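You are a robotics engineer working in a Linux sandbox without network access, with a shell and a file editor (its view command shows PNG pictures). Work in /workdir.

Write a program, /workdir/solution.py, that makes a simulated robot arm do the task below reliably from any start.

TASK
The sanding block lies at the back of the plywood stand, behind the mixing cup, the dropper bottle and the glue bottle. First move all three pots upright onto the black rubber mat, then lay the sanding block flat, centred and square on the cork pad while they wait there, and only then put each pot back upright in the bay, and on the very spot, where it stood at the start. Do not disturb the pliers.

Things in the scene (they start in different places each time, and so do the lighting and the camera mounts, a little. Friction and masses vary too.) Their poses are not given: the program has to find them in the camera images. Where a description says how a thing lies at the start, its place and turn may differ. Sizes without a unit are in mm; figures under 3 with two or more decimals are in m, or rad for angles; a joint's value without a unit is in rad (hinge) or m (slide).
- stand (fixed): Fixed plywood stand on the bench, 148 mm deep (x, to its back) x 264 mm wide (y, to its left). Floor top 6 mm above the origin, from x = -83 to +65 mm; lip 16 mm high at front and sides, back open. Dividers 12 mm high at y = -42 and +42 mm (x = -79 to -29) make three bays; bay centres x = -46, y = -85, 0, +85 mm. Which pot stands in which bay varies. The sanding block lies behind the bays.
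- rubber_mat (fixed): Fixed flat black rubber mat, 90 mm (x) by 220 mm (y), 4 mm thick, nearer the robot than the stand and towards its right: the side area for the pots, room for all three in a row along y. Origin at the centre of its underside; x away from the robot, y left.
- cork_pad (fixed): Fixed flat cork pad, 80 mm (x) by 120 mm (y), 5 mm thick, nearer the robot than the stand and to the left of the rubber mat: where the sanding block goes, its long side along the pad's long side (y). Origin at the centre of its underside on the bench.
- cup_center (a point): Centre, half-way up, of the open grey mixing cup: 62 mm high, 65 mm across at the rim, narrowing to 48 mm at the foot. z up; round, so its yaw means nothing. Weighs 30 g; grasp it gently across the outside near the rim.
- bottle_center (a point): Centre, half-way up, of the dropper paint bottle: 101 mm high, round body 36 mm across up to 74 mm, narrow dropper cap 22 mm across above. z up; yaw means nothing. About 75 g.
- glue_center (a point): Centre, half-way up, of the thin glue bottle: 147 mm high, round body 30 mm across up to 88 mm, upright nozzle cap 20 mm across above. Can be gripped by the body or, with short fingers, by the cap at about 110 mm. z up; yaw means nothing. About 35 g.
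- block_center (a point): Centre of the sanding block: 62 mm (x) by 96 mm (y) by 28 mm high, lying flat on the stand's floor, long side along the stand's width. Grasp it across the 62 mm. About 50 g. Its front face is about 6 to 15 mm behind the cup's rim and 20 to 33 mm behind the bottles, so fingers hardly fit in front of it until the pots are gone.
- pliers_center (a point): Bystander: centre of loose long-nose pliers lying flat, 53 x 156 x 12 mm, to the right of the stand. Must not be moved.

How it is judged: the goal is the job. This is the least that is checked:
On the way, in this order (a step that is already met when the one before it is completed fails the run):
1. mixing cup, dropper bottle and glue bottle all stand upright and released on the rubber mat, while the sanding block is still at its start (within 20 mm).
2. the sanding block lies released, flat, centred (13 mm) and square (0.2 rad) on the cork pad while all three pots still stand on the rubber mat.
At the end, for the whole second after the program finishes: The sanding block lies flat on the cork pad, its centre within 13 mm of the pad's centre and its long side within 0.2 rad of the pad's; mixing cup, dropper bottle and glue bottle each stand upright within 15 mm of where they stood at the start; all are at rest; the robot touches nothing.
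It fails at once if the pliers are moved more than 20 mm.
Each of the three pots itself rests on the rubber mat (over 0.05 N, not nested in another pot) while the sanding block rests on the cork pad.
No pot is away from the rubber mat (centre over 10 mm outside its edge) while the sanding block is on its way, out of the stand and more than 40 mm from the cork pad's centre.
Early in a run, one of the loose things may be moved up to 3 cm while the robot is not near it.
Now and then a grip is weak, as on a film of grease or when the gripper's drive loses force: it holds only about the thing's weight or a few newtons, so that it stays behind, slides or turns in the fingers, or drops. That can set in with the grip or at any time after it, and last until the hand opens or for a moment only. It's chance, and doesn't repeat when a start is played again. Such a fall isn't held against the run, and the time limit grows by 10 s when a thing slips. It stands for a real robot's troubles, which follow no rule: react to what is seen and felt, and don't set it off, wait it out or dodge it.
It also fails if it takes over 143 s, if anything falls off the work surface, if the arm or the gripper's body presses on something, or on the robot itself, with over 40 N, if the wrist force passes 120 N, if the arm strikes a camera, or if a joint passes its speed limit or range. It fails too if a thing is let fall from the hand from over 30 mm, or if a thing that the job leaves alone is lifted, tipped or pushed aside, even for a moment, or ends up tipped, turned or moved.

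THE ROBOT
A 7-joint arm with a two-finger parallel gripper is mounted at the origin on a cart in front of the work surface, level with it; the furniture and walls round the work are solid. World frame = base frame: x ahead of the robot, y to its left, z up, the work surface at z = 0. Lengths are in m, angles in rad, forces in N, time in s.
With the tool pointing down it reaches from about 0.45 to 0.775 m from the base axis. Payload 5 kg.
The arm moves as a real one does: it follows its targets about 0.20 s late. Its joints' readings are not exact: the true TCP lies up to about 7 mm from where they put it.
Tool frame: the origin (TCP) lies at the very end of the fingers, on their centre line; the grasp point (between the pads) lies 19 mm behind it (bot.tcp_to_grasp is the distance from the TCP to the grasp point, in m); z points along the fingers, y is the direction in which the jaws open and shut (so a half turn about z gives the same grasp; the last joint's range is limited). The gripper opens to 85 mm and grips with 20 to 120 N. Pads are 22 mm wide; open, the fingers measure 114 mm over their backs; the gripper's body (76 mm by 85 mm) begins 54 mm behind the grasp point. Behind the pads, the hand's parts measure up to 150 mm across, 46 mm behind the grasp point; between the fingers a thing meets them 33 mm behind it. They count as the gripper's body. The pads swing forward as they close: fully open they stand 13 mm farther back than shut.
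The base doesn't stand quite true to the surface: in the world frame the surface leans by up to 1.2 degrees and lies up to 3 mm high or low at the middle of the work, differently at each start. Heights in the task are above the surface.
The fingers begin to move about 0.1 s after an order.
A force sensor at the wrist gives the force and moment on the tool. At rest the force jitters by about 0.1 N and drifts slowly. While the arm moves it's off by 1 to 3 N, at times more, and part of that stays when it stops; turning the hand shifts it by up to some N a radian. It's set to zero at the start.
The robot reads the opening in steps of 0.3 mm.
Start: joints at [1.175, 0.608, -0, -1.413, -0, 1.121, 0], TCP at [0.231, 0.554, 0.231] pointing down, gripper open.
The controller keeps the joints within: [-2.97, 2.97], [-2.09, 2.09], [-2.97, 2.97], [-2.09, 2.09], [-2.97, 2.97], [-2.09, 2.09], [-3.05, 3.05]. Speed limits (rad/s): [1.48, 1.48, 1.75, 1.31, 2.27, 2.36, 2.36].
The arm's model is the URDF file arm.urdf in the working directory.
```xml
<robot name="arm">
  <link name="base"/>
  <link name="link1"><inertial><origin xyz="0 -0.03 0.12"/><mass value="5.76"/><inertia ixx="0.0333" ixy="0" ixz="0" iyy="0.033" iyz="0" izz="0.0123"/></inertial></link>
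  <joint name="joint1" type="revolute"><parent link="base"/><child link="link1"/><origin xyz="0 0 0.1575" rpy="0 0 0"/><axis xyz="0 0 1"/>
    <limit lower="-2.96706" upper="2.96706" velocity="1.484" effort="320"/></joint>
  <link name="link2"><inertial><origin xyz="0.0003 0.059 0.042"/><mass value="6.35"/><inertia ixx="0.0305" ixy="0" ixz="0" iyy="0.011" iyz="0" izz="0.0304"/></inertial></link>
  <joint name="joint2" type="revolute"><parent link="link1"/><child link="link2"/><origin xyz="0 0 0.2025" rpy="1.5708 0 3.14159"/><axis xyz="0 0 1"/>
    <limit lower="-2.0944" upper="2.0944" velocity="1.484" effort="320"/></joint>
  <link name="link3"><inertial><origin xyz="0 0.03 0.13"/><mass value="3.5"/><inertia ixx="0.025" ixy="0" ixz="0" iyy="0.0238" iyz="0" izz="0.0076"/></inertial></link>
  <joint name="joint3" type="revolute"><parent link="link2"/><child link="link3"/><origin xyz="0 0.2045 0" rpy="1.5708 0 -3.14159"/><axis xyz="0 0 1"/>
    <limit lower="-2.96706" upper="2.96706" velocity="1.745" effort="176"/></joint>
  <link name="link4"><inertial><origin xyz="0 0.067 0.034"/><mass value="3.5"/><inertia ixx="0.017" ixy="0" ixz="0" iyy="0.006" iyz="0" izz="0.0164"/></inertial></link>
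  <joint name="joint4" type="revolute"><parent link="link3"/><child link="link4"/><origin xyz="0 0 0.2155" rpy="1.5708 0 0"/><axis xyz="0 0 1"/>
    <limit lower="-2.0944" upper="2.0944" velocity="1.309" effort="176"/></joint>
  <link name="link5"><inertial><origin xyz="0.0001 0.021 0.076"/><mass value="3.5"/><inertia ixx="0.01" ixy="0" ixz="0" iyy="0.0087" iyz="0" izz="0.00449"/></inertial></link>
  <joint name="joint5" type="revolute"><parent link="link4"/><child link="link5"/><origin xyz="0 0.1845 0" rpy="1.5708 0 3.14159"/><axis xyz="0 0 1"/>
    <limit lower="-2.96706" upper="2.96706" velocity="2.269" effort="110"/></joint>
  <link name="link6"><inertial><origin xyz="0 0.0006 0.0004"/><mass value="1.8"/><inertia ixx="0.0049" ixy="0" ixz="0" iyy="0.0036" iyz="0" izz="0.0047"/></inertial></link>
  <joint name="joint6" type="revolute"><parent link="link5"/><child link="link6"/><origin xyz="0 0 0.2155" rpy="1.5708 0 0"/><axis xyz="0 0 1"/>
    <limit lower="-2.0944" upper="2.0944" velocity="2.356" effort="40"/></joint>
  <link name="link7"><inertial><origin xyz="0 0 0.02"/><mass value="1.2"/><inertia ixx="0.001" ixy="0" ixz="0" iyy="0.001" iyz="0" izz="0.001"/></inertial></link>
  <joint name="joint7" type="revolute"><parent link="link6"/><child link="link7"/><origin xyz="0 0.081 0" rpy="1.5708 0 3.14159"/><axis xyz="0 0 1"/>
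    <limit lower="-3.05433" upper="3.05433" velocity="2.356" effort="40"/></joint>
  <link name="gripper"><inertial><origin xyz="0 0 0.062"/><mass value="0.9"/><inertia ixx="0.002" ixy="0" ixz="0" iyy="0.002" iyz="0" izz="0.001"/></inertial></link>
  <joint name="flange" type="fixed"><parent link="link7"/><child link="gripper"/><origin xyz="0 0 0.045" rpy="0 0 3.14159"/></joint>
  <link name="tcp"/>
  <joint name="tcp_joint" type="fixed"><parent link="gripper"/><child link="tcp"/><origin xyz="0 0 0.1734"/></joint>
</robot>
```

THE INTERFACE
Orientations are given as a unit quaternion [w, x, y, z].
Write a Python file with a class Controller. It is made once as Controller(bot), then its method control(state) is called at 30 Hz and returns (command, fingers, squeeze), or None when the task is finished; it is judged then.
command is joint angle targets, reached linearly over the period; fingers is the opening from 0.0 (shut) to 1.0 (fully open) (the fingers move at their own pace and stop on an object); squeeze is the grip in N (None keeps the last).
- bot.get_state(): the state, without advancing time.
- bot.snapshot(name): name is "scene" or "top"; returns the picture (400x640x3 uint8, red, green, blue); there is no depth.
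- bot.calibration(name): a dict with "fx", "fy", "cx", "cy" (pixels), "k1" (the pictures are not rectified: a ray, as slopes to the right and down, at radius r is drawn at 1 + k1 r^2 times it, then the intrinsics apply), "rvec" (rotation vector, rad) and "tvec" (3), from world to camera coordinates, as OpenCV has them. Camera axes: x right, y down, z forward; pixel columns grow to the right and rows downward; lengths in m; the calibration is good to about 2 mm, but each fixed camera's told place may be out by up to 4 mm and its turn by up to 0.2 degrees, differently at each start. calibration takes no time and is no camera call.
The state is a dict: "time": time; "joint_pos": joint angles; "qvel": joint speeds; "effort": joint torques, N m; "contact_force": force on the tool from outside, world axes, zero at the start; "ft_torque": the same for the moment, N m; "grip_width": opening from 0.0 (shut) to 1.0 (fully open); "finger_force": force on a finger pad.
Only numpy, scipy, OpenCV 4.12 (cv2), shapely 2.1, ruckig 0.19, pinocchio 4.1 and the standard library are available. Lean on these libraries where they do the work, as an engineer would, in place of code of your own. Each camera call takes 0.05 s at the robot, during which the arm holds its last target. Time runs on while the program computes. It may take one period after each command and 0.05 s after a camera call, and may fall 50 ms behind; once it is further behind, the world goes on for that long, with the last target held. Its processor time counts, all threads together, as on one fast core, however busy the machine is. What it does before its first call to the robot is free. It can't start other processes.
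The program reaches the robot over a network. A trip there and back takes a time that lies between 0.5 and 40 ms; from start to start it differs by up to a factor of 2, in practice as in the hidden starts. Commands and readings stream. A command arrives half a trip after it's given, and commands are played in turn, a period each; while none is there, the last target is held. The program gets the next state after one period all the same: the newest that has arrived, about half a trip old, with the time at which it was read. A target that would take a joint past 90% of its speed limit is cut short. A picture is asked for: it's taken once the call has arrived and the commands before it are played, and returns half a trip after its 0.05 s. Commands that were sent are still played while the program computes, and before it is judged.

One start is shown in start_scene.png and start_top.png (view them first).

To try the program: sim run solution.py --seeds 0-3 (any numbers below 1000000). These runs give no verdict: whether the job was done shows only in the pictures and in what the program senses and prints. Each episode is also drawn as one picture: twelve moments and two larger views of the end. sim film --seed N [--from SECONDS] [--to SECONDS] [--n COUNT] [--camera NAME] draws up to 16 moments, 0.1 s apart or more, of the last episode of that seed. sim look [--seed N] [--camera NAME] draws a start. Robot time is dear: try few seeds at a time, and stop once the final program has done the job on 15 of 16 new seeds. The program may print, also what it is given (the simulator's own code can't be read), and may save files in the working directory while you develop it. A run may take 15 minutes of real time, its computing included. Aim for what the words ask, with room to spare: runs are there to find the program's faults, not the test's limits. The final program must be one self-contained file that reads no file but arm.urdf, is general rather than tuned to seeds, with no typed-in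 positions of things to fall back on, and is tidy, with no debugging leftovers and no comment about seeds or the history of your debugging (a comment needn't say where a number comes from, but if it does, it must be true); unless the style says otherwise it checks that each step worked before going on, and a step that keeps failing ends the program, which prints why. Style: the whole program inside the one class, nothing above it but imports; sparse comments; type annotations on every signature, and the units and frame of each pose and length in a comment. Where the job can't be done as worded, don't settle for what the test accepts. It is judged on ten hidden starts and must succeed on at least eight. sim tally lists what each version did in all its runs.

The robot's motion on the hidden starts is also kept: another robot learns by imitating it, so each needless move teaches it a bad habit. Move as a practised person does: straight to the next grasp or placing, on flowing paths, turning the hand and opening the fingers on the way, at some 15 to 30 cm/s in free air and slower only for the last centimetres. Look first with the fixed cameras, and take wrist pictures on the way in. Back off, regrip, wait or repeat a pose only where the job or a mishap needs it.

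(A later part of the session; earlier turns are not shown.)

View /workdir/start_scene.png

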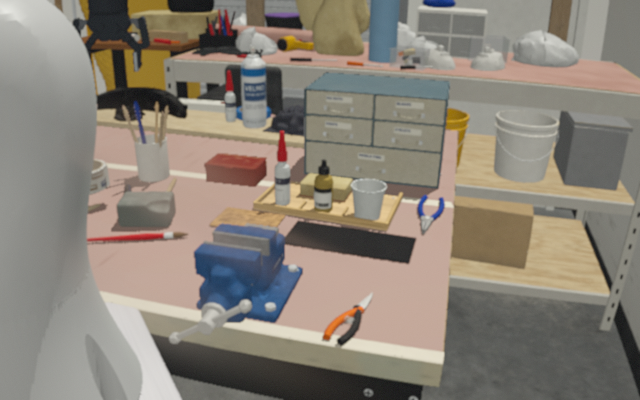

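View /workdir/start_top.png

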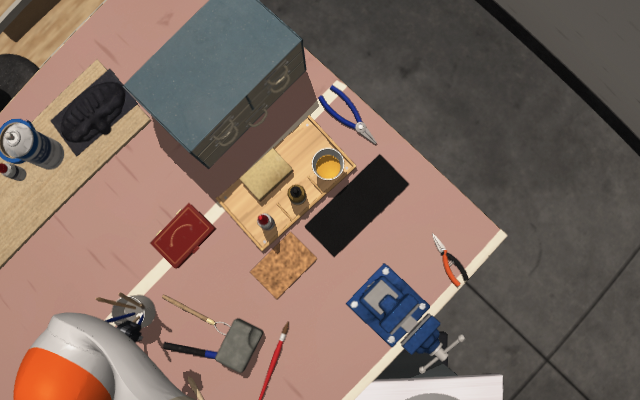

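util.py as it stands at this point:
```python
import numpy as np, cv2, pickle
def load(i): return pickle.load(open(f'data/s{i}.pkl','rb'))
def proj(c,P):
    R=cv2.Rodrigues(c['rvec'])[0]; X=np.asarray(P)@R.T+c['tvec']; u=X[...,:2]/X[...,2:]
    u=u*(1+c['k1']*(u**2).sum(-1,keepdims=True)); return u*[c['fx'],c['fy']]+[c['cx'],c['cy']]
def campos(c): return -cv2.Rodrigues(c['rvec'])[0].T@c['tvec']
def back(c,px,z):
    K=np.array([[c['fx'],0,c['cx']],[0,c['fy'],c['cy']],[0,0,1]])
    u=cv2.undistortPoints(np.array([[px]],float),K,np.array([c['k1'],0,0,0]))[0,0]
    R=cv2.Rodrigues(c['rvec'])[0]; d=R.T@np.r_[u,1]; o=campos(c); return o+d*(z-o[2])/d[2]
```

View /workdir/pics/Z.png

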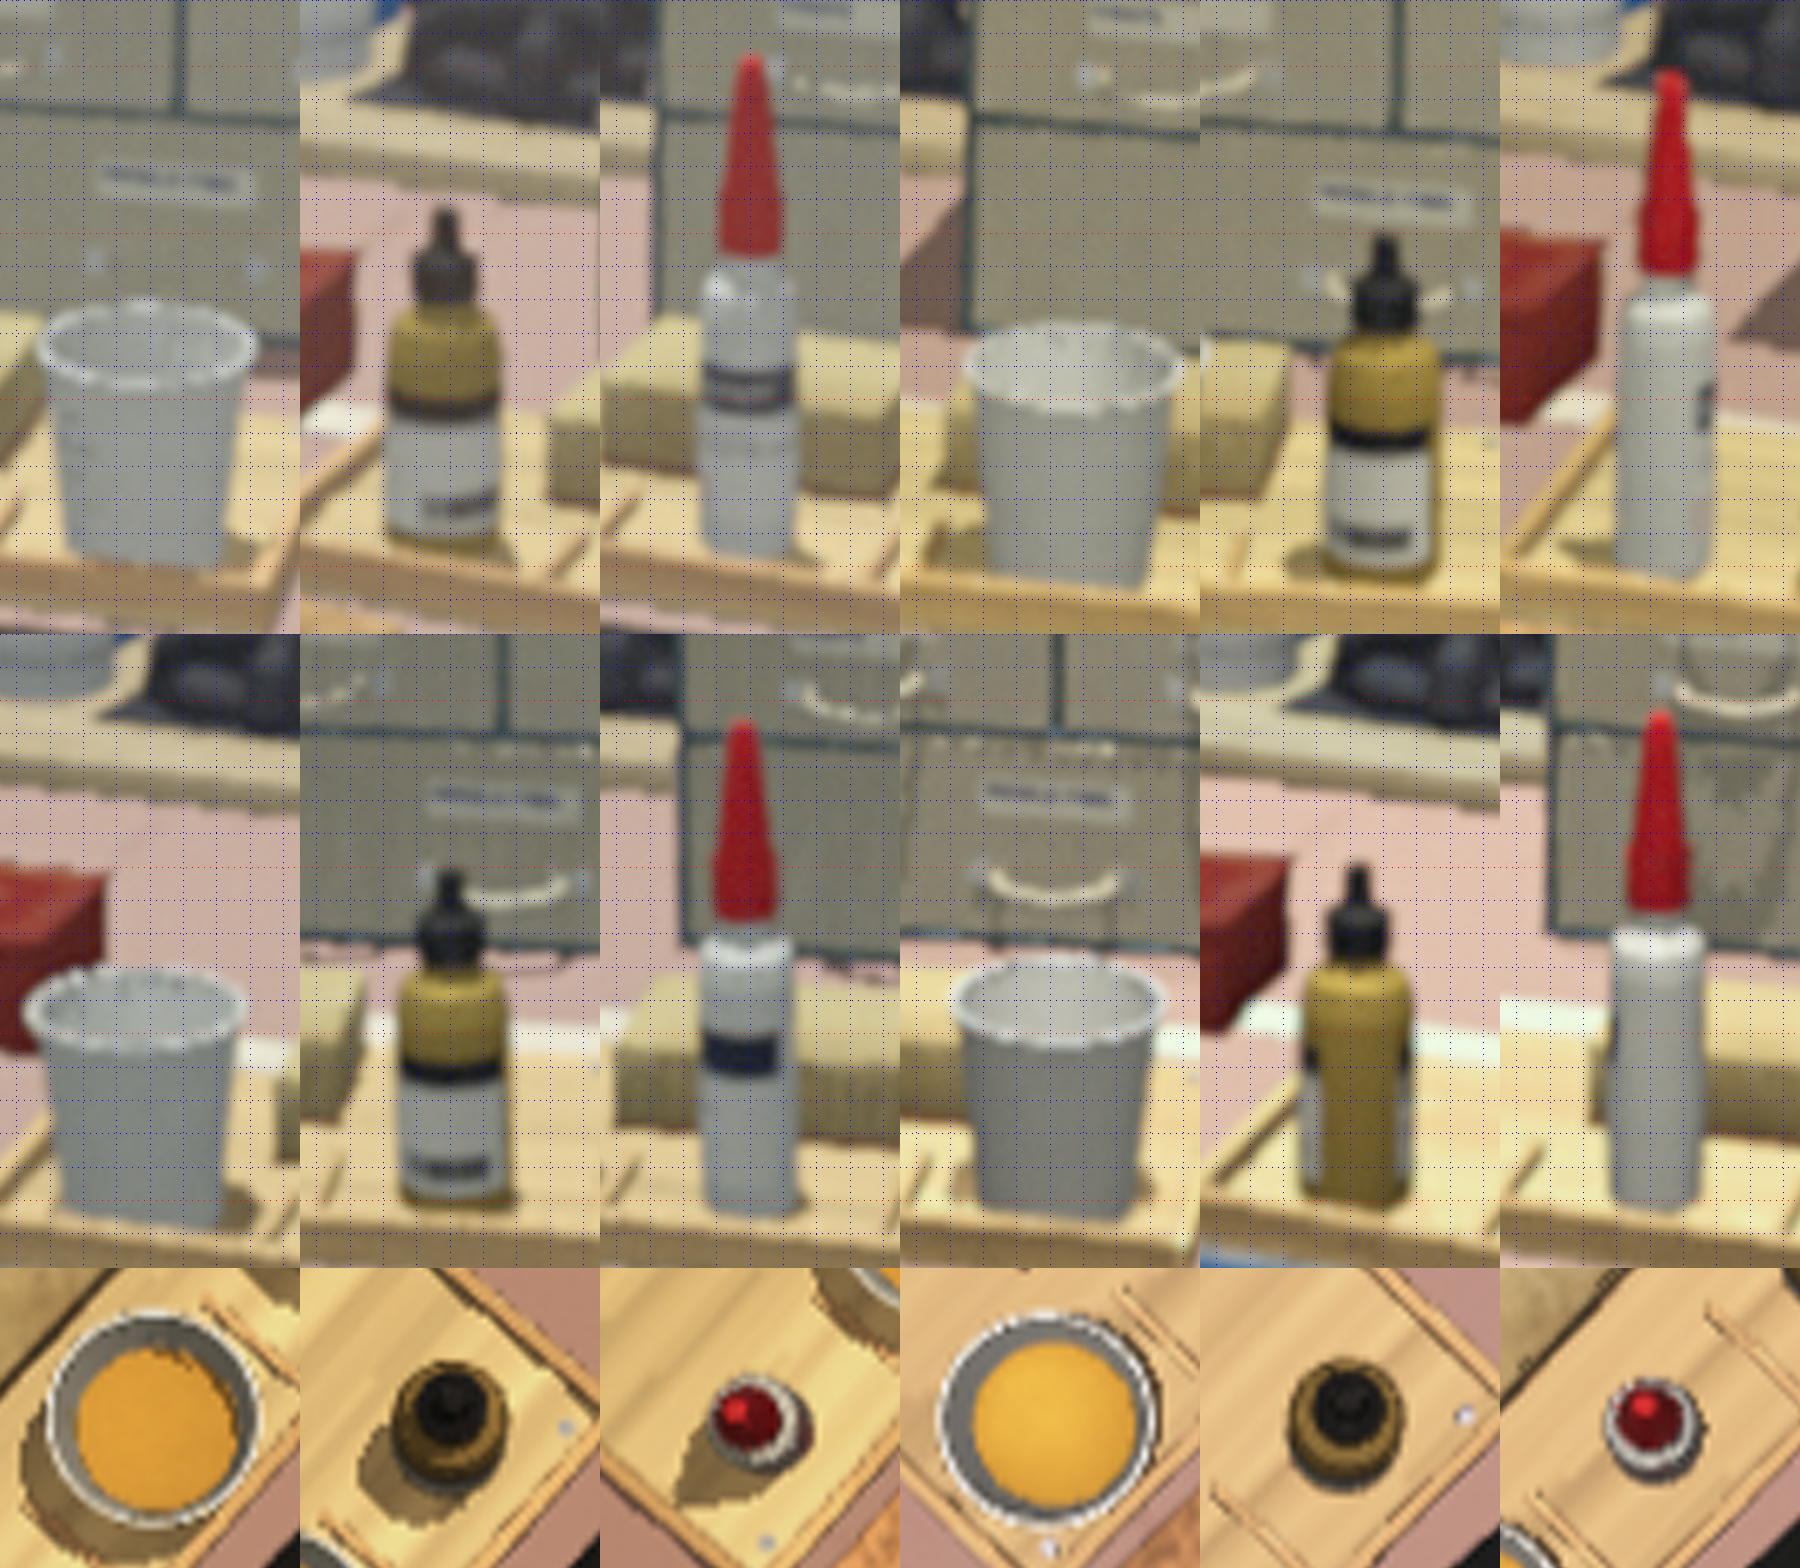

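```bash
cd /workdir; mkdir -p src; cat > src/a_head.py <<'E'
from collections.abc import Callable, Generator, Sequence
from dataclasses import dataclass, field, replace
from itertools import product

import cv2
import numpy as np
import pinocchio as pin
from scipy.linalg import block_diag
from scipy.ndimage import gaussian_filter1d


class Controller:
    """Parks the pots on the mat, lays the block on the cork pad and puts the pots back.

    Lengths are in m, angles in rad, forces in N and times in s. Poses, points and directions
    are in the bench frame unless a comment says otherwise: that is the world frame, levelled
    so that the work surface is z = 0.
    """

    Command = tuple[np.ndarray, float, float]  # joint targets (rad), opening (0..1), grip (N)

    class Failure(Exception):
        pass

    @dataclass(eq=False)
    class Body:
        name: str
        parts: list[tuple[np.ndarray, str]]  # convex parts: corners (m, body frame), colour
        size: tuple[float, float, float] = (0.0, 0.0, 0.0)  # m, along the body's axes
        grip_height: float = 0.0  # m, of the TCP above the underside
        grip_width: float = 0.0  # m, between the pads
        pose: pin.SE3 = field(default_factory=pin.SE3.Identity)  # m, bench; centre of underside

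    @dataclass(eq=False)
    class View:
        lens: dict  # intrinsics (px)
        pose: pin.SE3  # m, the camera in the bench frame
        image: np.ndarray | None = None
        gradients: np.ndarray | None = None  # structure tensor: xx, xy, yy

E
cat > src/c_models.py <<'E'
    # Shapes

    @staticmethod
    def _box(depth: float, width: float, low: float, high: float,
             x: float = 0.0, y: float = 0.0) -> np.ndarray:
        # All in m, body frame; the box is centred on (x, y).
        return np.array(list(product((x - depth / 2, x + depth / 2),
                                     (y - width / 2, y + width / 2), (low, high))))

    @staticmethod
    def _lathe(*rings: tuple[float, float]) -> np.ndarray:
        # Rings are (height, radius) in m about the body's z axis.
        turn = np.linspace(0, 2 * np.pi, 24, endpoint=False)
        return np.vstack([np.c_[r * np.cos(turn), r * np.sin(turn), np.full(24, z)]
                          for z, r in rings])

    @staticmethod
    def _pose(position: Sequence[float], yaw: float = 0.0) -> pin.SE3:
        # A level pose: position in m, yaw in rad, in the caller's frame.
        return pin.SE3(pin.rpy.rpyToMatrix(0.0, 0.0, float(yaw)), np.array(position, float))

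    @staticmethod
    def _apply(pose: pin.SE3, points: np.ndarray) -> np.ndarray:
        # Takes points (m) from the pose's own frame to its parent frame.
        return points @ pose.rotation.T + pose.translation

    @staticmethod
    def _shifted(pose: pin.SE3, twist: np.ndarray) -> pin.SE3:
        # The twist is a shift (m) and a turn (rad) about the pose's origin, in bench axes.
        return pin.SE3(pin.exp3(twist[3:]) @ pose.rotation, pose.translation + twist[:3])

    def _build_bodies(self) -> None:
        # All sizes in m, each in its body's frame.
        box, lathe, body = self._box, self._lathe, self.Body
        self.stand = body("stand", [(box(0.148, 0.264, 0, 0.016, x=-0.009), "wood")],
                          (0.148, 0.264, 0.006))
        self.mat = body("rubber mat", [(box(0.09, 0.22, 0, 0.004), "dark")], (0.09, 0.22, 0.004))
        self.cork = body("cork pad", [(box(0.08, 0.12, 0, 0.005), "wood")], (0.08, 0.12, 0.005))
        self.block = body("sanding block", [(box(0.062, 0.096, 0, 0.028), "wood")],
                          (0.062, 0.096, 0.028), 0.003, 0.062)
        self.cup = body("mixing cup", [(lathe((0, 0.024), (0.059, 0.0305)), "grey"),
                                       (lathe((0.06, 0.0325), (0.062, 0.0325)), "grey")],
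                        (0.065, 0.065, 0.062), 0.034, 0.064)
        self.dropper = body("dropper bottle", [
            (lathe((0, 0.0175), (0.066, 0.0175), (0.073, 0.012)), "ochre"),
            (lathe((0.074, 0.01), (0.088, 0.01)), "dark"),
            (lathe((0.088, 0.005), (0.101, 0.0035)), "dark")], (0.036, 0.036, 0.101), 0.054, 0.036)
        self.glue = body("glue bottle", [
            (lathe((0, 0.015), (0.078, 0.015), (0.083, 0.011)), "grey"),
            (lathe((0.09, 0.0095), (0.103, 0.0095), (0.147, 0.0035)), "red")],
            (0.03, 0.03, 0.147), 0.098, 0.02)
        self.pots = [self.cup, self.dropper, self.glue]
        self.loose = [*self.pots, self.block]

E
cat > src/d_vision.py <<'E'
    # Vision

    def _camera(self, name: str) -> View:
        lens = self.bot.calibration(name)
        world_to_camera = pin.SE3(pin.exp3(np.array(lens["rvec"])), np.array(lens["tvec"]))
        return self.View(lens, world_to_camera.inverse())

    def _snap(self, *names: str) -> None:
        for name in names:
            view = self.views[name]
            view.image = self.bot.snapshot(name).astype(np.float32)
            gx, gy = (cv2.Sobel(view.image, -1, i, 1 - i, scale=0.125) for i in (1, 0))
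            view.gradients = cv2.merge([cv2.transform(g, np.ones((1, 3)))
                                        for g in (gx * gx, gx * gy, gy * gy)])

    @staticmethod
    def _project(view: View, points: np.ndarray) -> np.ndarray:
        # Bench points (m) to pixels.
        lens, rays = view.lens, (points - view.pose.translation) @ view.pose.rotation
        slopes = rays[..., :2] / rays[..., 2:]
        radial = np.minimum((slopes ** 2).sum(-1, keepdims=True), 1.0)
        return slopes * (1 + lens["k1"] * radial) * (lens["fx"], lens["fy"]) + (lens["cx"], lens["cy"])

    @staticmethod
    def _sample(image: np.ndarray, pixels: np.ndarray, mode: int = cv2.INTER_LINEAR) -> np.ndarray:
        return cv2.remap(image, np.ascontiguousarray(pixels, np.float32), None, mode)

    @staticmethod
    def _colours(image: np.ndarray) -> dict[str, np.ndarray]:
        """How well each pixel matches each colour name, from 0 to 1."""
        def ramp(value: np.ndarray, none: float, full: float) -> np.ndarray:
            return np.clip((value - none) / (full - none), 0, 1)

        r, g, b = cv2.split(image + 8)
        redness, yellowness = (r - g) / (r + g), (g - b) / (g + b)
        red = ramp(redness, 0.25, 0.38)
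        dark = ramp(r, 110, 75)
        return {"red": red, "dark": dark,
                "grey": ramp(np.abs(redness + yellowness), 0.14, 0.08) * ramp(g, 60, 95),
                "wood": ramp(yellowness - 0.4 * redness, 0.04, 0.09),
                "ochre": np.maximum(ramp(yellowness, 0.15, 0.25) * ramp(g, 175, 140), dark / 3)}

    def _silhouettes(self, view: View, body: Body) -> list[tuple[np.ndarray, np.ndarray]]:
        """Each part's outline, as bench points (m) and as pixels."""
        outlines = []
        for corners, _ in body.parts:
            points = self._apply(body.pose, corners)
            pixels = self._project(view, points)
            order = cv2.convexHull(pixels.astype(np.float32), returnPoints=False).ravel()
            outlines.append((points[order], pixels[order]))
        return outlines

    def _contour(self, view: View, body: Body,
                 others: Sequence[Body]) -> tuple[np.ndarray, np.ndarray]:
        """Bench points (m) along the body's unhidden outline, and their image normals."""
        own = self._silhouettes(view, body)
        foreign = [s for other in others if other.name != body.name
                   for s in self._silhouettes(view, other)]
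        eye, found = view.pose.translation, []
        for corners, pixels in own:
            sides = np.roll(pixels, -1, 0) - pixels
            lengths = np.linalg.norm(sides, axis=1)
            marks = np.r_[0, np.cumsum(lengths)]
            along = np.interp(np.arange(0.7, marks[-1], 1.5), marks, np.arange(len(marks)))
            i = along.astype(int)
            points = corners[i] + (along - i)[:, None] * (np.roll(corners, -1, 0) - corners)[i]
            hidden = np.zeros(view.image.shape[:2], np.uint8)
            distance = np.linalg.norm(corners.mean(0) - eye)
            for group, border in ((own, 1), (foreign, 4)):
                for front, outline in group:
                    if np.linalg.norm(front.mean(0) - eye) < distance:
                        polygon = outline.round().astype(np.int32)
                        cv2.fillConvexPoly(hidden, polygon, 1)
                        cv2.polylines(hidden, [polygon], True, 1, border)
            seen = self._sample(hidden, self._project(view, points)[None])[0] == 0
            found.append(np.c_[points, sides[i, ::-1] * (1, -1) / lengths[i, None]][seen])
        found = np.vstack(found)
        return found[:, :3], found[:, 3:]

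    def _flow(self, view: View, points: np.ndarray, pivot: np.ndarray) -> np.ndarray:
        """Pixel motion of bench points (m) per unit twist about the pivot: 6 x points x 2."""
        moves = [np.broadcast_to(axis, points.shape) for axis in np.eye(3)]
        moves += [np.cross(axis, points - pivot) for axis in np.eye(3)]
        return (self._project(view, points + 1e-4 * np.array(moves))
                - self._project(view, points)) / 1e-4

    def _edge_offsets(self, view: View, points: np.ndarray,
                      normals: np.ndarray) -> tuple[np.ndarray, np.ndarray]:
        """Offset (px) from each contour point to the nearest image edge, and its strength."""
        steps = np.arange(-3.0, 3.01, 0.125)
        pixels = self._project(view, points)[:, None] + steps[:, None] * normals[:, None]
        slope = np.linalg.norm(gaussian_filter1d(self._sample(view.image, pixels, cv2.INTER_CUBIC),
                                                 4, axis=1, order=1, mode="nearest"), axis=2) * 8
        peaks = slope * (slope >= np.roll(slope, 1, 1)) * (slope >= np.roll(slope, -1, 1))
        strength = peaks / (peaks + self.EDGE_CONTRAST) * np.exp(-steps ** 2 / 8)
        return steps[strength.argmax(1)], strength.max(1)

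    @staticmethod
    def _solve(rows: np.ndarray, offsets: np.ndarray, strength: np.ndarray,
               spread: np.ndarray) -> np.ndarray:
        """Robust least squares on edge offsets (px), with a zero-mean prior of the given spread."""
        x = np.zeros(rows.shape[1])
        for scale in (2.0, 1.0, 0.6, 0.6):
            weighted = rows.T * (strength / (1 + ((offsets - rows @ x) / scale) ** 2))
            x = np.linalg.solve(weighted @ rows + np.diag(spread ** -2.0), weighted @ offsets)
        return x

    def _match(self, body: Body, views: Sequence[View], others: Sequence[Body],
               twists: np.ndarray) -> np.ndarray:
        """Mean edge strength (0..1) along the outline after each twist (m, rad; bench axes)."""
        total, count = np.zeros(len(twists)), 10
        for view in views:
            points, normals = self._contour(view, body, others)
            if len(points):
                flow = self._flow(view, points, body.pose.translation).astype(np.float32)
                pixels = np.tensordot(twists.astype(np.float32), flow, 1)
                pixels += self._project(view, points).astype(np.float32)
                xx, xy, yy = cv2.split(self._sample(view.gradients, pixels))
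                nx, ny = normals.T.astype(np.float32)
                across = np.sqrt(np.maximum((xx - yy) * (nx * nx - ny * ny) + xy * (4 * nx * ny), 0))
                total += (across / (across + self.EDGE_CONTRAST)).sum(1)
                count += len(points)
        return total / count

    def _fit(self, body: Body, views: Sequence[View], others: Sequence[Body],
             reach: float, swing: float = 0.0) -> float:
        """Slides the body by up to reach (m) and swing (rad) onto its edges; returns the match."""
        shifts = np.linspace(-reach, reach, 2 * round(reach / 0.002) + 1)
        turns = np.linspace(-swing, swing, 2 * round(swing / 0.04) + 1)
        twists = np.array([(x, y, 0, 0, 0, a) for x, y, a in product(shifts, shifts, turns)])
        body.pose = self._shifted(body.pose, twists[self._match(body, views, others, twists).argmax()])
        spread = np.array([0.004, 0.004, 1e-9, 1e-9, 1e-9, 0.1 if swing else 1e-9])
        for _ in range(2):
            edges = np.vstack([self._edges(v, body, others, body.pose.translation) for v in views])
            body.pose = self._shifted(body.pose, self._solve(edges[:, :6], *edges[:, 6:].T, spread))
        return float(self._match(body, views, others, np.zeros((1, 6)))[0])

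    def _edges(self, view: View, body: Body, others: Sequence[Body], pivot: np.ndarray) -> np.ndarray:
        """Per contour point: px per unit twist about the pivot (m, bench), offset, strength."""
        points, normals = self._contour(view, body, others)
        if not len(points):
            return np.zeros((0, 8))
        rows = (self._flow(view, points, pivot) * normals).sum(-1).T
        return np.column_stack([rows, *self._edge_offsets(view, points, normals)])

    def _find_flats(self) -> None:
        """Finds the mat, the stand and the cork pad as coloured rectangles within reach."""
        cell, half = 0.005, 0.42  # m; grid step and half side of the searched square
        top = self.views["top"]
        colours = self._colours(top.image)
        steps = np.arange(-half, half, cell)
        grid = np.stack(np.broadcast_arrays(steps[:, None], steps, 0.0), -1)
        middle = np.r_[top.pose.translation[:2], 0.005]
        radius = np.linalg.norm((grid + middle)[..., :2], axis=-1)
        reachable = ((radius > 0.4) & (radius < 0.8)).astype(np.float32)
        pixels = self._project(top, grid + middle)
        for body in (self.mat, self.stand, self.cork):
            colour = colours[body.parts[0][1]]
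            plan = cv2.merge([self._sample(colour, pixels), reachable])
            inner = np.round(np.array(body.size[1::-1]) / cell).astype(int)
            best = 0.0
            for yaw in np.arctan2(middle[1], middle[0]) + np.arange(-1.5, 1.5, 0.06):
                turn = cv2.getRotationMatrix2D((half / cell, half / cell), -np.degrees(yaw), 1)
                turned, allowed = cv2.split(cv2.warpAffine(plan, turn, plan.shape[:2]))
                inside, around = (cv2.boxFilter(turned, -1, tuple(size.tolist()), normalize=False)
                                  for size in (inner, inner + 6))
                score = allowed * (inside / inner.prod()
                                   - (around - inside) / ((inner + 6).prod() - inner.prod()))
                if score.max() > best:
                    best = score.max()
                    centre = grid.reshape(-1, 3)[score.argmax()] - body.parts[0][0].mean(0) * (1, 1, 0)
                    body.pose = self._pose(middle * (1, 1, 0), yaw) * self._pose(centre)
            if best < 0.25:
                raise self.Failure(f"the {body.name} is not to be seen")
            print("DBG flat", body.name, best)
            self._fit(body, [top], [], 0.006, 0.04)
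            cv2.fillConvexPoly(colour, self._silhouettes(top, body)[0][1].astype(np.int32), 0)

    def _likeness(self, view: View, colours: dict[str, np.ndarray], body: Body,
                  places: np.ndarray) -> np.ndarray:
        """How well the body's colours stand out with its origin at each place (m, bench)."""
        pixels = self._project(view, places)
        outlines = self._silhouettes(view, body)
        anchor = self._project(view, body.pose.translation)
        corners = np.vstack([outline for _, outline in outlines] + [anchor]) - anchor
        low = np.floor(corners.min(0)).astype(int) - 4
        size = np.ceil(corners.max(0)).astype(int) + 5 - low
        labels = np.zeros(size[::-1], np.uint8)
        names = sorted({colour for _, colour in body.parts})
        depths = [np.linalg.norm(points.mean(0) - view.pose.translation) for points, _ in outlines]
        for i in np.argsort(depths)[::-1]:
            polygon = (outlines[i][1] - anchor - low).round().astype(np.int32)
            cv2.fillConvexPoly(labels, polygon, 1 + names.index(body.parts[i][1]))
        start = np.maximum(pixels.min(0).astype(int) + low, 0)
        end = pixels.max(0).astype(int) + low + size
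        score = 0.0
        for label, name in enumerate(names, 1):
            inside = (labels == label).astype(np.float32)
            around = cv2.dilate(inside, np.ones((7, 7))) - inside
            kernel = inside / (inside.sum() + 1) - around / (around.sum() + 1)
            crop = colours[name][start[1]:end[1], start[0]:end[0]]
            score = score + cv2.filter2D(crop, -1, kernel, anchor=tuple((-low).tolist()))
        return self._sample(score, (pixels - start)[None])[0] / len(names)

    def _level(self) -> None:
        """Makes the two cameras agree, which also yields the surface's height and lean."""
        bodies = [self.mat, self.cork, *self.loose]
        pivot = self._pose((self.mat.pose.translation + self.stand.pose.translation) / 2)
        views = list(self.views.values())
        # Unknowns (m, rad): a twist of the surface, one per camera, then x, y and yaw per body.
        spread = np.r_[1e-9, 1e-9, 0.002, 0.01, 0.01, 1e-9,
                       np.tile([0.003] * 3 + [0.002] * 3, 2), np.tile([0.01, 0.01, 0.05], len(bodies))]
        for _ in range(3):
            blocks = []
            for k, view in enumerate(views):
                edges = [self._edges(view, b, self.loose, pivot.translation) for b in bodies]
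                own = []
                for body, e in zip(bodies, edges):
                    x, y, _ = body.pose.translation - pivot.translation
                    own.append(np.c_[e[:, :2], (e[:, 5] + y * e[:, 0] - x * e[:, 1]) * (body not in self.pots)])
                e = np.vstack(edges)
                blocks.append(np.c_[e[:, :6], e[:, :6] * (1 - k), e[:, :6] * k, block_diag(*own), e[:, 6:]])
            rows = np.vstack(blocks)
            x = self._solve(rows[:, :-2], *rows[:, -2:].T, spread)
            self.base = pivot * self._shifted(pivot, x[:6]).inverse() * self.base
            for view, twist in zip(views, x[6:18].reshape(2, 6)):
                view.pose = pivot * self._shifted(pivot, x[:6] + twist).inverse() * view.pose
            for body, (dx, dy, yaw) in zip(bodies, x[18:].reshape(-1, 3)):
                body.pose = self._shifted(body.pose, np.array([dx, dy, 0, 0, 0, yaw]))
            print("DBG level", (x[:18]*1000).round(1))

    def _survey(self) -> None:
        self._snap("top", "scene")
        self._find_flats()
        top, scene = self.views["top"], self.views["scene"]
        floor = self.stand.size[2]
        colours = [self._colours(view.image) for view in (top, scene)]
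        bays = self._apply(self.stand.pose, np.array(list(product(  # m, stand frame
            np.arange(-0.075, -0.015, 0.002), np.arange(-0.12, 0.12, 0.002), [floor]))))
        for pot in self.pots:
            pot.pose = self._pose(bays.mean(0))
            score = sum(self._likeness(v, c, pot, bays) for v, c in zip((top, scene), colours))
            pot.pose = self._pose(bays[score.argmax()])
            m = self._fit(pot, [top], [], 0.012)
            print("DBG pot", pot.name, score.max(), m)
        self.block.pose = self.stand.pose * self._pose((0.028, 0, floor))
        m = self._fit(self.block, [top], self.pots, 0.024, 0.12)
        print("DBG block", m)
        group = self.Body("all", [(self._apply(b.pose, corners), colour)
                                  for b in (self.mat, *self.pots) for corners, colour in b.parts])
        shifts = np.array(list(product(np.arange(-0.016, 0.0161, 0.001), repeat=2)))
        twists = np.pad(shifts @ scene.pose.rotation[:, :2].T, ((0, 0), (0, 3)))
        twist = twists[self._match(group, [scene], [], twists).argmax()]
        print("DBG tw", twist)
        scene.pose = self._shifted(scene.pose, -twist)
        self._level()

E
cat > src/b_tmp.py <<'E'
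    EDGE_CONTRAST = 12.0
    def __init__(self, bot):
        cv2.setNumThreads(1)
        self.bot=bot; self._build_bodies(); self.base=pin.SE3.Identity()
        self.views={n:self._camera(n) for n in ("top","scene")}
E
cat src/a_head.py src/b_tmp.py src/c_models.py src/d_vision.py > vis.py
cat >> util.py <<'E'
class Bot:
    tcp_to_grasp=.0187
    def __init__(s,d): s.d=d
    def snapshot(s,n): return s.d[n][0]
    def calibration(s,n): return s.d[n][1]
def overlay(c,n,bodies,others,box,k=4):
    v=c.views[n]; x0,y0,x1,y1=box
    o=cv2.resize(v.image[y0:y1,x0:x1,::-1].astype('uint8'),None,fx=k,fy=k,interpolation=cv2.INTER_CUBIC)
    for b in bodies:
        P,_=c._contour(v,b,others)
        for p in (c._project(v,P)-(x0,y0)+.5)*k-.5: cv2.circle(o,tuple(p.round().astype(int).tolist()),1,(0,255,0),-1)
    return o
E
cat > t1.py <<'E'
from util import *; import time,sys,importlib
C=importlib.import_module(sys.argv[1]).Controller
np.set_printoptions(suppress=True,linewidth=200,precision=4)
R=[]
for i in range(8):
    c=C(Bot(load(i))); t=time.process_time(); c._survey(); print(i,'t',time.process_time()-t)
    for b in [c.mat,c.cork,*c.loose]:
        T=c.stand.pose.inverse()*b.pose; print('   ',b.name,(T.translation[:2]*1000).round(1),round(np.arctan2(T.rotation[1,0],T.rotation[0,0]),3),end='')
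    print()
    B=[c.stand,c.mat,c.cork,*c.loose]
    R.append(np.vstack([overlay(c,'top',B,c.loose,(200,95,440,310),3),overlay(c,'scene',B,c.loose,(195,125,435,290),3)]))
cv2.imwrite('pics/A.png',np.vstack([np.hstack(R[:3]),np.hstack(R[4:7])]))
E
OMP_NUM_THREADS=1 python3 t1.py vis
```

View /workdir/pics/A.png

```text
DBG flat rubber mat 0.901608794059912
DBG flat stand 0.7873044390634938
DBG flat cork pad 0.9048739619877028
DBG pot mixing cup 0.77693903 0.7084034650753706
DBG pot dropper bottle 0.9484637 0.6165229252406529
DBG pot glue bottle 1.1978576 0.6550586757375233
DBG block 0.6377833851596766
DBG tw [0.     0.0016 0.0038 0.     0.     0.    ]
DBG level [-0.   0.  -0.2  3.2  9.4  0.  -0.2 -0.3 -0.1  0.2 -0.2  0.5  0.1  0.5 -0.4 -0.1  0.6 -0.5]
DBG level [-0.   0.  -0.2  0.3  3.  -0.  -0.1 -0.2 -0.2  0.2 -0.2  0.4  0.1  0.2 -0.2 -0.2  0.3 -0.4]
DBG level [ 0.   0.  -0.1  0.2  0.5 -0.  -0.  -0.1 -0.1  0.2 -0.1  0.2  0.1  0.1 -0.1 -0.2  0.2 -0.2]
0 t 0.206217355
    rubber mat [-141.2  -74.6] 0.036    cork pad [-130.3  133.5] -0.096    mixing cup [-47.6 -88.1] -0.705    dropper bottle [-43.7  83.1] -0.705    glue bottle [-44.3   0.6] -0.705    sanding block [34.2 20.8] 0.032
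DBG flat rubber mat 0.9237898102985276
DBG flat stand 0.6936381112711226
DBG flat cork pad 0.8978144189585809
DBG pot mixing cup 0.8140261 0.7099737819237045
DBG pot dropper bottle 0.9756189 0.6433567271513098
DBG pot glue bottle 0.95415497 0.6695190198493727
DBG block 0.6772079467773438
DBG tw [ 0.0057 -0.0041 -0.001   0.      0.      0.    ]
DBG level [ 0.   0.  -1.8 -3.8 10.9 -0.  -0.4 -1.1 -4.4  0.4 -0.  -1.2  0.6  1.7  0.4 -0.5  0.5  1.1]
DBG level [ 0.   0.  -0.8  0.1  4.4 -0.  -0.2 -0.5 -1.8  0.2 -0.2 -0.9  0.3  0.7  0.1 -0.2  0.4  0.8]
DBG level [ 0.   0.  -0.3  0.1  1.6 -0.  -0.1 -0.3 -0.7 -0.  -0.4 -0.7  0.2  0.4 -0.1  0.   0.4  0.6]
1 t 0.18975060599999993
    rubber mat [-145.3  -88.8] -0.024    cork pad [-129.7  114.3] -0.021    mixing cup [-45.3  -1.1] -0.869    dropper bottle [-44.9 -88.2] -0.869    glue bottle [-44.4  86.1] -0.869    sanding block [31.  -0.9] -0.044
DBG flat rubber mat 0.8836995814431656
DBG flat stand 0.760853429258809
DBG flat cork pad 0.9072320910467617
DBG pot mixing cup 0.7685764 0.6976229680048955
DBG pot dropper bottle 0.88312817 0.658807254972912
DBG pot glue bottle 1.1066933 0.6855912279726853
DBG block 0.6694486444646662
DBG tw [-0.0046  0.0021 -0.0019  0.      0.      0.    ]
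DBG level [ 0.   0.  -1.   6.1  2.4 -0.  -0.6 -1.4 -1.8  0.6  0.2 -0.3  0.9  2.3 -0.4 -0.3 -0.1  0.3]
DBG level [ 0.   0.  -0.5  2.3  0.3 -0.  -0.3 -0.6 -0.8  0.5  0.2 -0.4  0.6  1.  -0.3 -0.4 -0.1  0.4]
DBG level [ 0.   0.  -0.2  1.7 -0.3 -0.  -0.2 -0.4 -0.3  0.5  0.1 -0.4  0.4  0.6 -0.2 -0.4 -0.1  0.4]
2 t 0.17650993599999998
    rubber mat [-143.1  -73.9] -0.076    cork pad [-131.8  134.3] -0.059    mixing cup [-44.5   6.1] -0.725    dropper bottle [-45.7 -79.8] -0.725    glue bottle [-45.2  92.4] -0.725    sanding block [31.1  5.1] -0.044
DBG flat rubber mat 0.9302767947962507
DBG flat stand 0.8108160007464137
DBG flat cork pad 0.9214816300765328
DBG pot mixing cup 0.97507334 0.7068426670172275
DBG pot dropper bottle 0.9846016 0.6668652579897926
DBG pot glue bottle 1.1518342 0.7032825982392724
DBG block 0.6275579887523985
DBG tw [-0.003   0.0006 -0.0029  0.      0.      0.    ]
DBG level [ 0.   0.  -1.5 -6.6 -0.6 -0.  -0.6 -1.8 -2.6  0.8 -0.3 -0.1  1.2  2.8 -0.8 -1.   0.3  0.1]
DBG level [ 0.   0.  -0.9 -1.4 -1.8 -0.  -0.5 -0.8 -1.6  0.8 -0.3 -0.3  0.9  1.4 -0.4 -0.9  0.2  0.3]
DBG level [ 0.   0.  -0.4  2.3 -7.   0.  -0.6 -0.7 -0.4  0.7 -0.1 -0.5  1.   1.2 -0.6 -0.6 -0.2  0.5]
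3 t 0.18041733900000012
    rubber mat [-141.9  -87.6] -0.054    cork pad [-126.1  116.3] 0.004    mixing cup [-41.9  85.9] -0.8    dropper bottle [-42.6 -82.3] -0.8    glue bottle [-42.2   1.3] -0.8    sanding block [36.7 12. ] 0.02
DBG flat rubber mat 0.9273345140354022
DBG flat stand 0.7996789941551171
DBG flat cork pad 0.923538529354593
DBG pot mixing cup 0.9459939 0.7068864846531349
DBG pot dropper bottle 1.0237434 0.685353178136489
DBG pot glue bottle 1.1563058 0.7068982637845553
DBG block 0.6393518862516984
DBG tw [0.0017 0.0008 0.0037 0.     0.     0.    ]
DBG level [  0.    0.   -1.8 -10.2  17.2  -0.   -1.   -1.3  -3.2   1.3   0.1  -1.2   1.3   1.8  -0.8  -1.7   0.6   1.2]
DBG level [ 0.   0.  -0.8 -0.7  4.4 -0.  -0.3 -0.6 -1.4  0.9  0.  -0.9  0.5  0.8 -0.4 -1.   0.1  0.9]
DBG level [ 0.   0.  -0.3  1.   1.2 -0.  -0.2 -0.3 -0.4  0.8 -0.  -0.7  0.3  0.5 -0.3 -0.7  0.1  0.6]
4 t 0.17726997700000013
    rubber mat [-139.7  -89.3] -0.048    cork pad [-127.2  126. ] 0.012    mixing cup [-42.1   4.2] -0.713    dropper bottle [-41.7 -81.4] -0.713    glue bottle [-43.5  89. ] -0.713    sanding block [35.6  1.5] -0.009
DBG flat rubber mat 0.9043937587908032
DBG flat stand 0.8369201241782273
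DBG flat cork pad 0.8929889271224755
DBG pot mixing cup 0.9188479 0.6799342167841924
DBG pot dropper bottle 1.1217225 0.6631891204089653
DBG pot glue bottle 1.2143774 0.7028215892279326
DBG block 0.6702760004364283
DBG tw [ 0.0013 -0.0016 -0.0019  0.      0.      0.    ]
DBG level [ 0.   0.  -2.4 -3.1 11.1 -0.  -0.5 -1.5 -5.6  1.1 -0.4 -0.1  1.   2.4  0.2 -1.2  0.9  0. ]
DBG level [ 0.   0.  -1.2  0.1  4.6 -0.  -0.2 -0.7 -2.8  0.9 -0.5  0.   0.4  1.1  0.1 -0.9  0.7 -0. ]
DBG level [ 0.   0.  -0.7  0.5  2.1 -0.  -0.1 -0.5 -1.4  0.9 -0.6 -0.2  0.3  0.8 -0.2 -0.9  0.7  0.2]
5 t 0.18320306099999994
    rubber mat [-156.3  -85.5] -0.091    cork pad [-138.3  138.3] -0.066    mixing cup [-54.  -84.1] -0.767    dropper bottle [-52.6  91. ] -0.767    glue bottle [-55.2   2.2] -0.767    sanding block [ 21.5 -10.6] 0.021
DBG flat rubber mat 0.905821167282313
DBG flat stand 0.8063104468448012
DBG flat cork pad 0.9123269889665687
DBG pot mixing cup 0.8664241 0.6679850491610441
DBG pot dropper bottle 0.8261576 0.6129213356109987
DBG pot glue bottle 0.91737455 0.6746769529400449
DBG block 0.6327339780014173
DBG tw [0.0003 0.002  0.0047 0.     0.     0.    ]
DBG level [ 0.   0.  -0.6 -4.8 17.1 -0.  -1.1 -1.9  1.3  0.5 -0.4  0.6  1.5  3.  -2.6 -0.7  1.1 -0.6]
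DBG level [ 0.   0.  -0.3 -1.2  6.7 -0.  -0.3 -0.5  0.2  0.6 -0.4  0.6  0.4  0.8 -0.9 -0.6  0.7 -0.6]
DBG level [ 0.   0.  -0.1  0.   2.3 -0.  -0.1 -0.2  0.2  0.6 -0.4  0.5  0.2  0.3 -0.4 -0.6  0.5 -0.5]
6 t 0.17842615699999986
    rubber mat [-139.6  -80.2] -0.037    cork pad [-127.2  118. ] 0.062    mixing cup [-45.  91.] -0.776    dropper bottle [-44.1 -86. ] -0.776    glue bottle [-45.6   0.2] -0.776    sanding block [ 35.3 -13.2] -0.05
DBG flat rubber mat 0.9150173302852747
DBG flat stand 0.7969262270900136
DBG flat cork pad 0.8396170035652493
DBG pot mixing cup 0.9082487 0.6874863346920738
DBG pot dropper bottle 1.1958381 0.6652590740157898
DBG pot glue bottle 1.0027171 0.7069905046103657
DBG block 0.584850145422894
DBG tw [-0.0012  0.0001 -0.0019  0.      0.      0.    ]
DBG level [ 0.   0.  -1.   5.9  2.6 -0.  -0.8 -1.8 -1.2  0.5 -0.8  0.4  1.3  3.  -1.1 -0.3  0.9 -0.4]
DBG level [ 0.   0.  -0.4  5.2  0.8 -0.  -0.8 -1.1 -0.   0.6 -0.5  0.2  1.2  1.9 -0.9 -0.4  0.5 -0.2]
DBG level [ 0.   0.  -0.3  4.1 -0.1  0.  -0.7 -0.8  0.2  0.5 -0.4  0.   1.   1.4 -0.8 -0.3  0.4 -0. ]
7 t 0.179185838
    rubber mat [-151.5  -72.6] 0.036    cork pad [-132.7  126. ] -0.057    mixing cup [-51.9  88.3] -0.759    dropper bottle [-49.6   4.3] -0.759    glue bottle [-53.5 -85.2] -0.759    sanding block [27.  17.8] -0.009
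```

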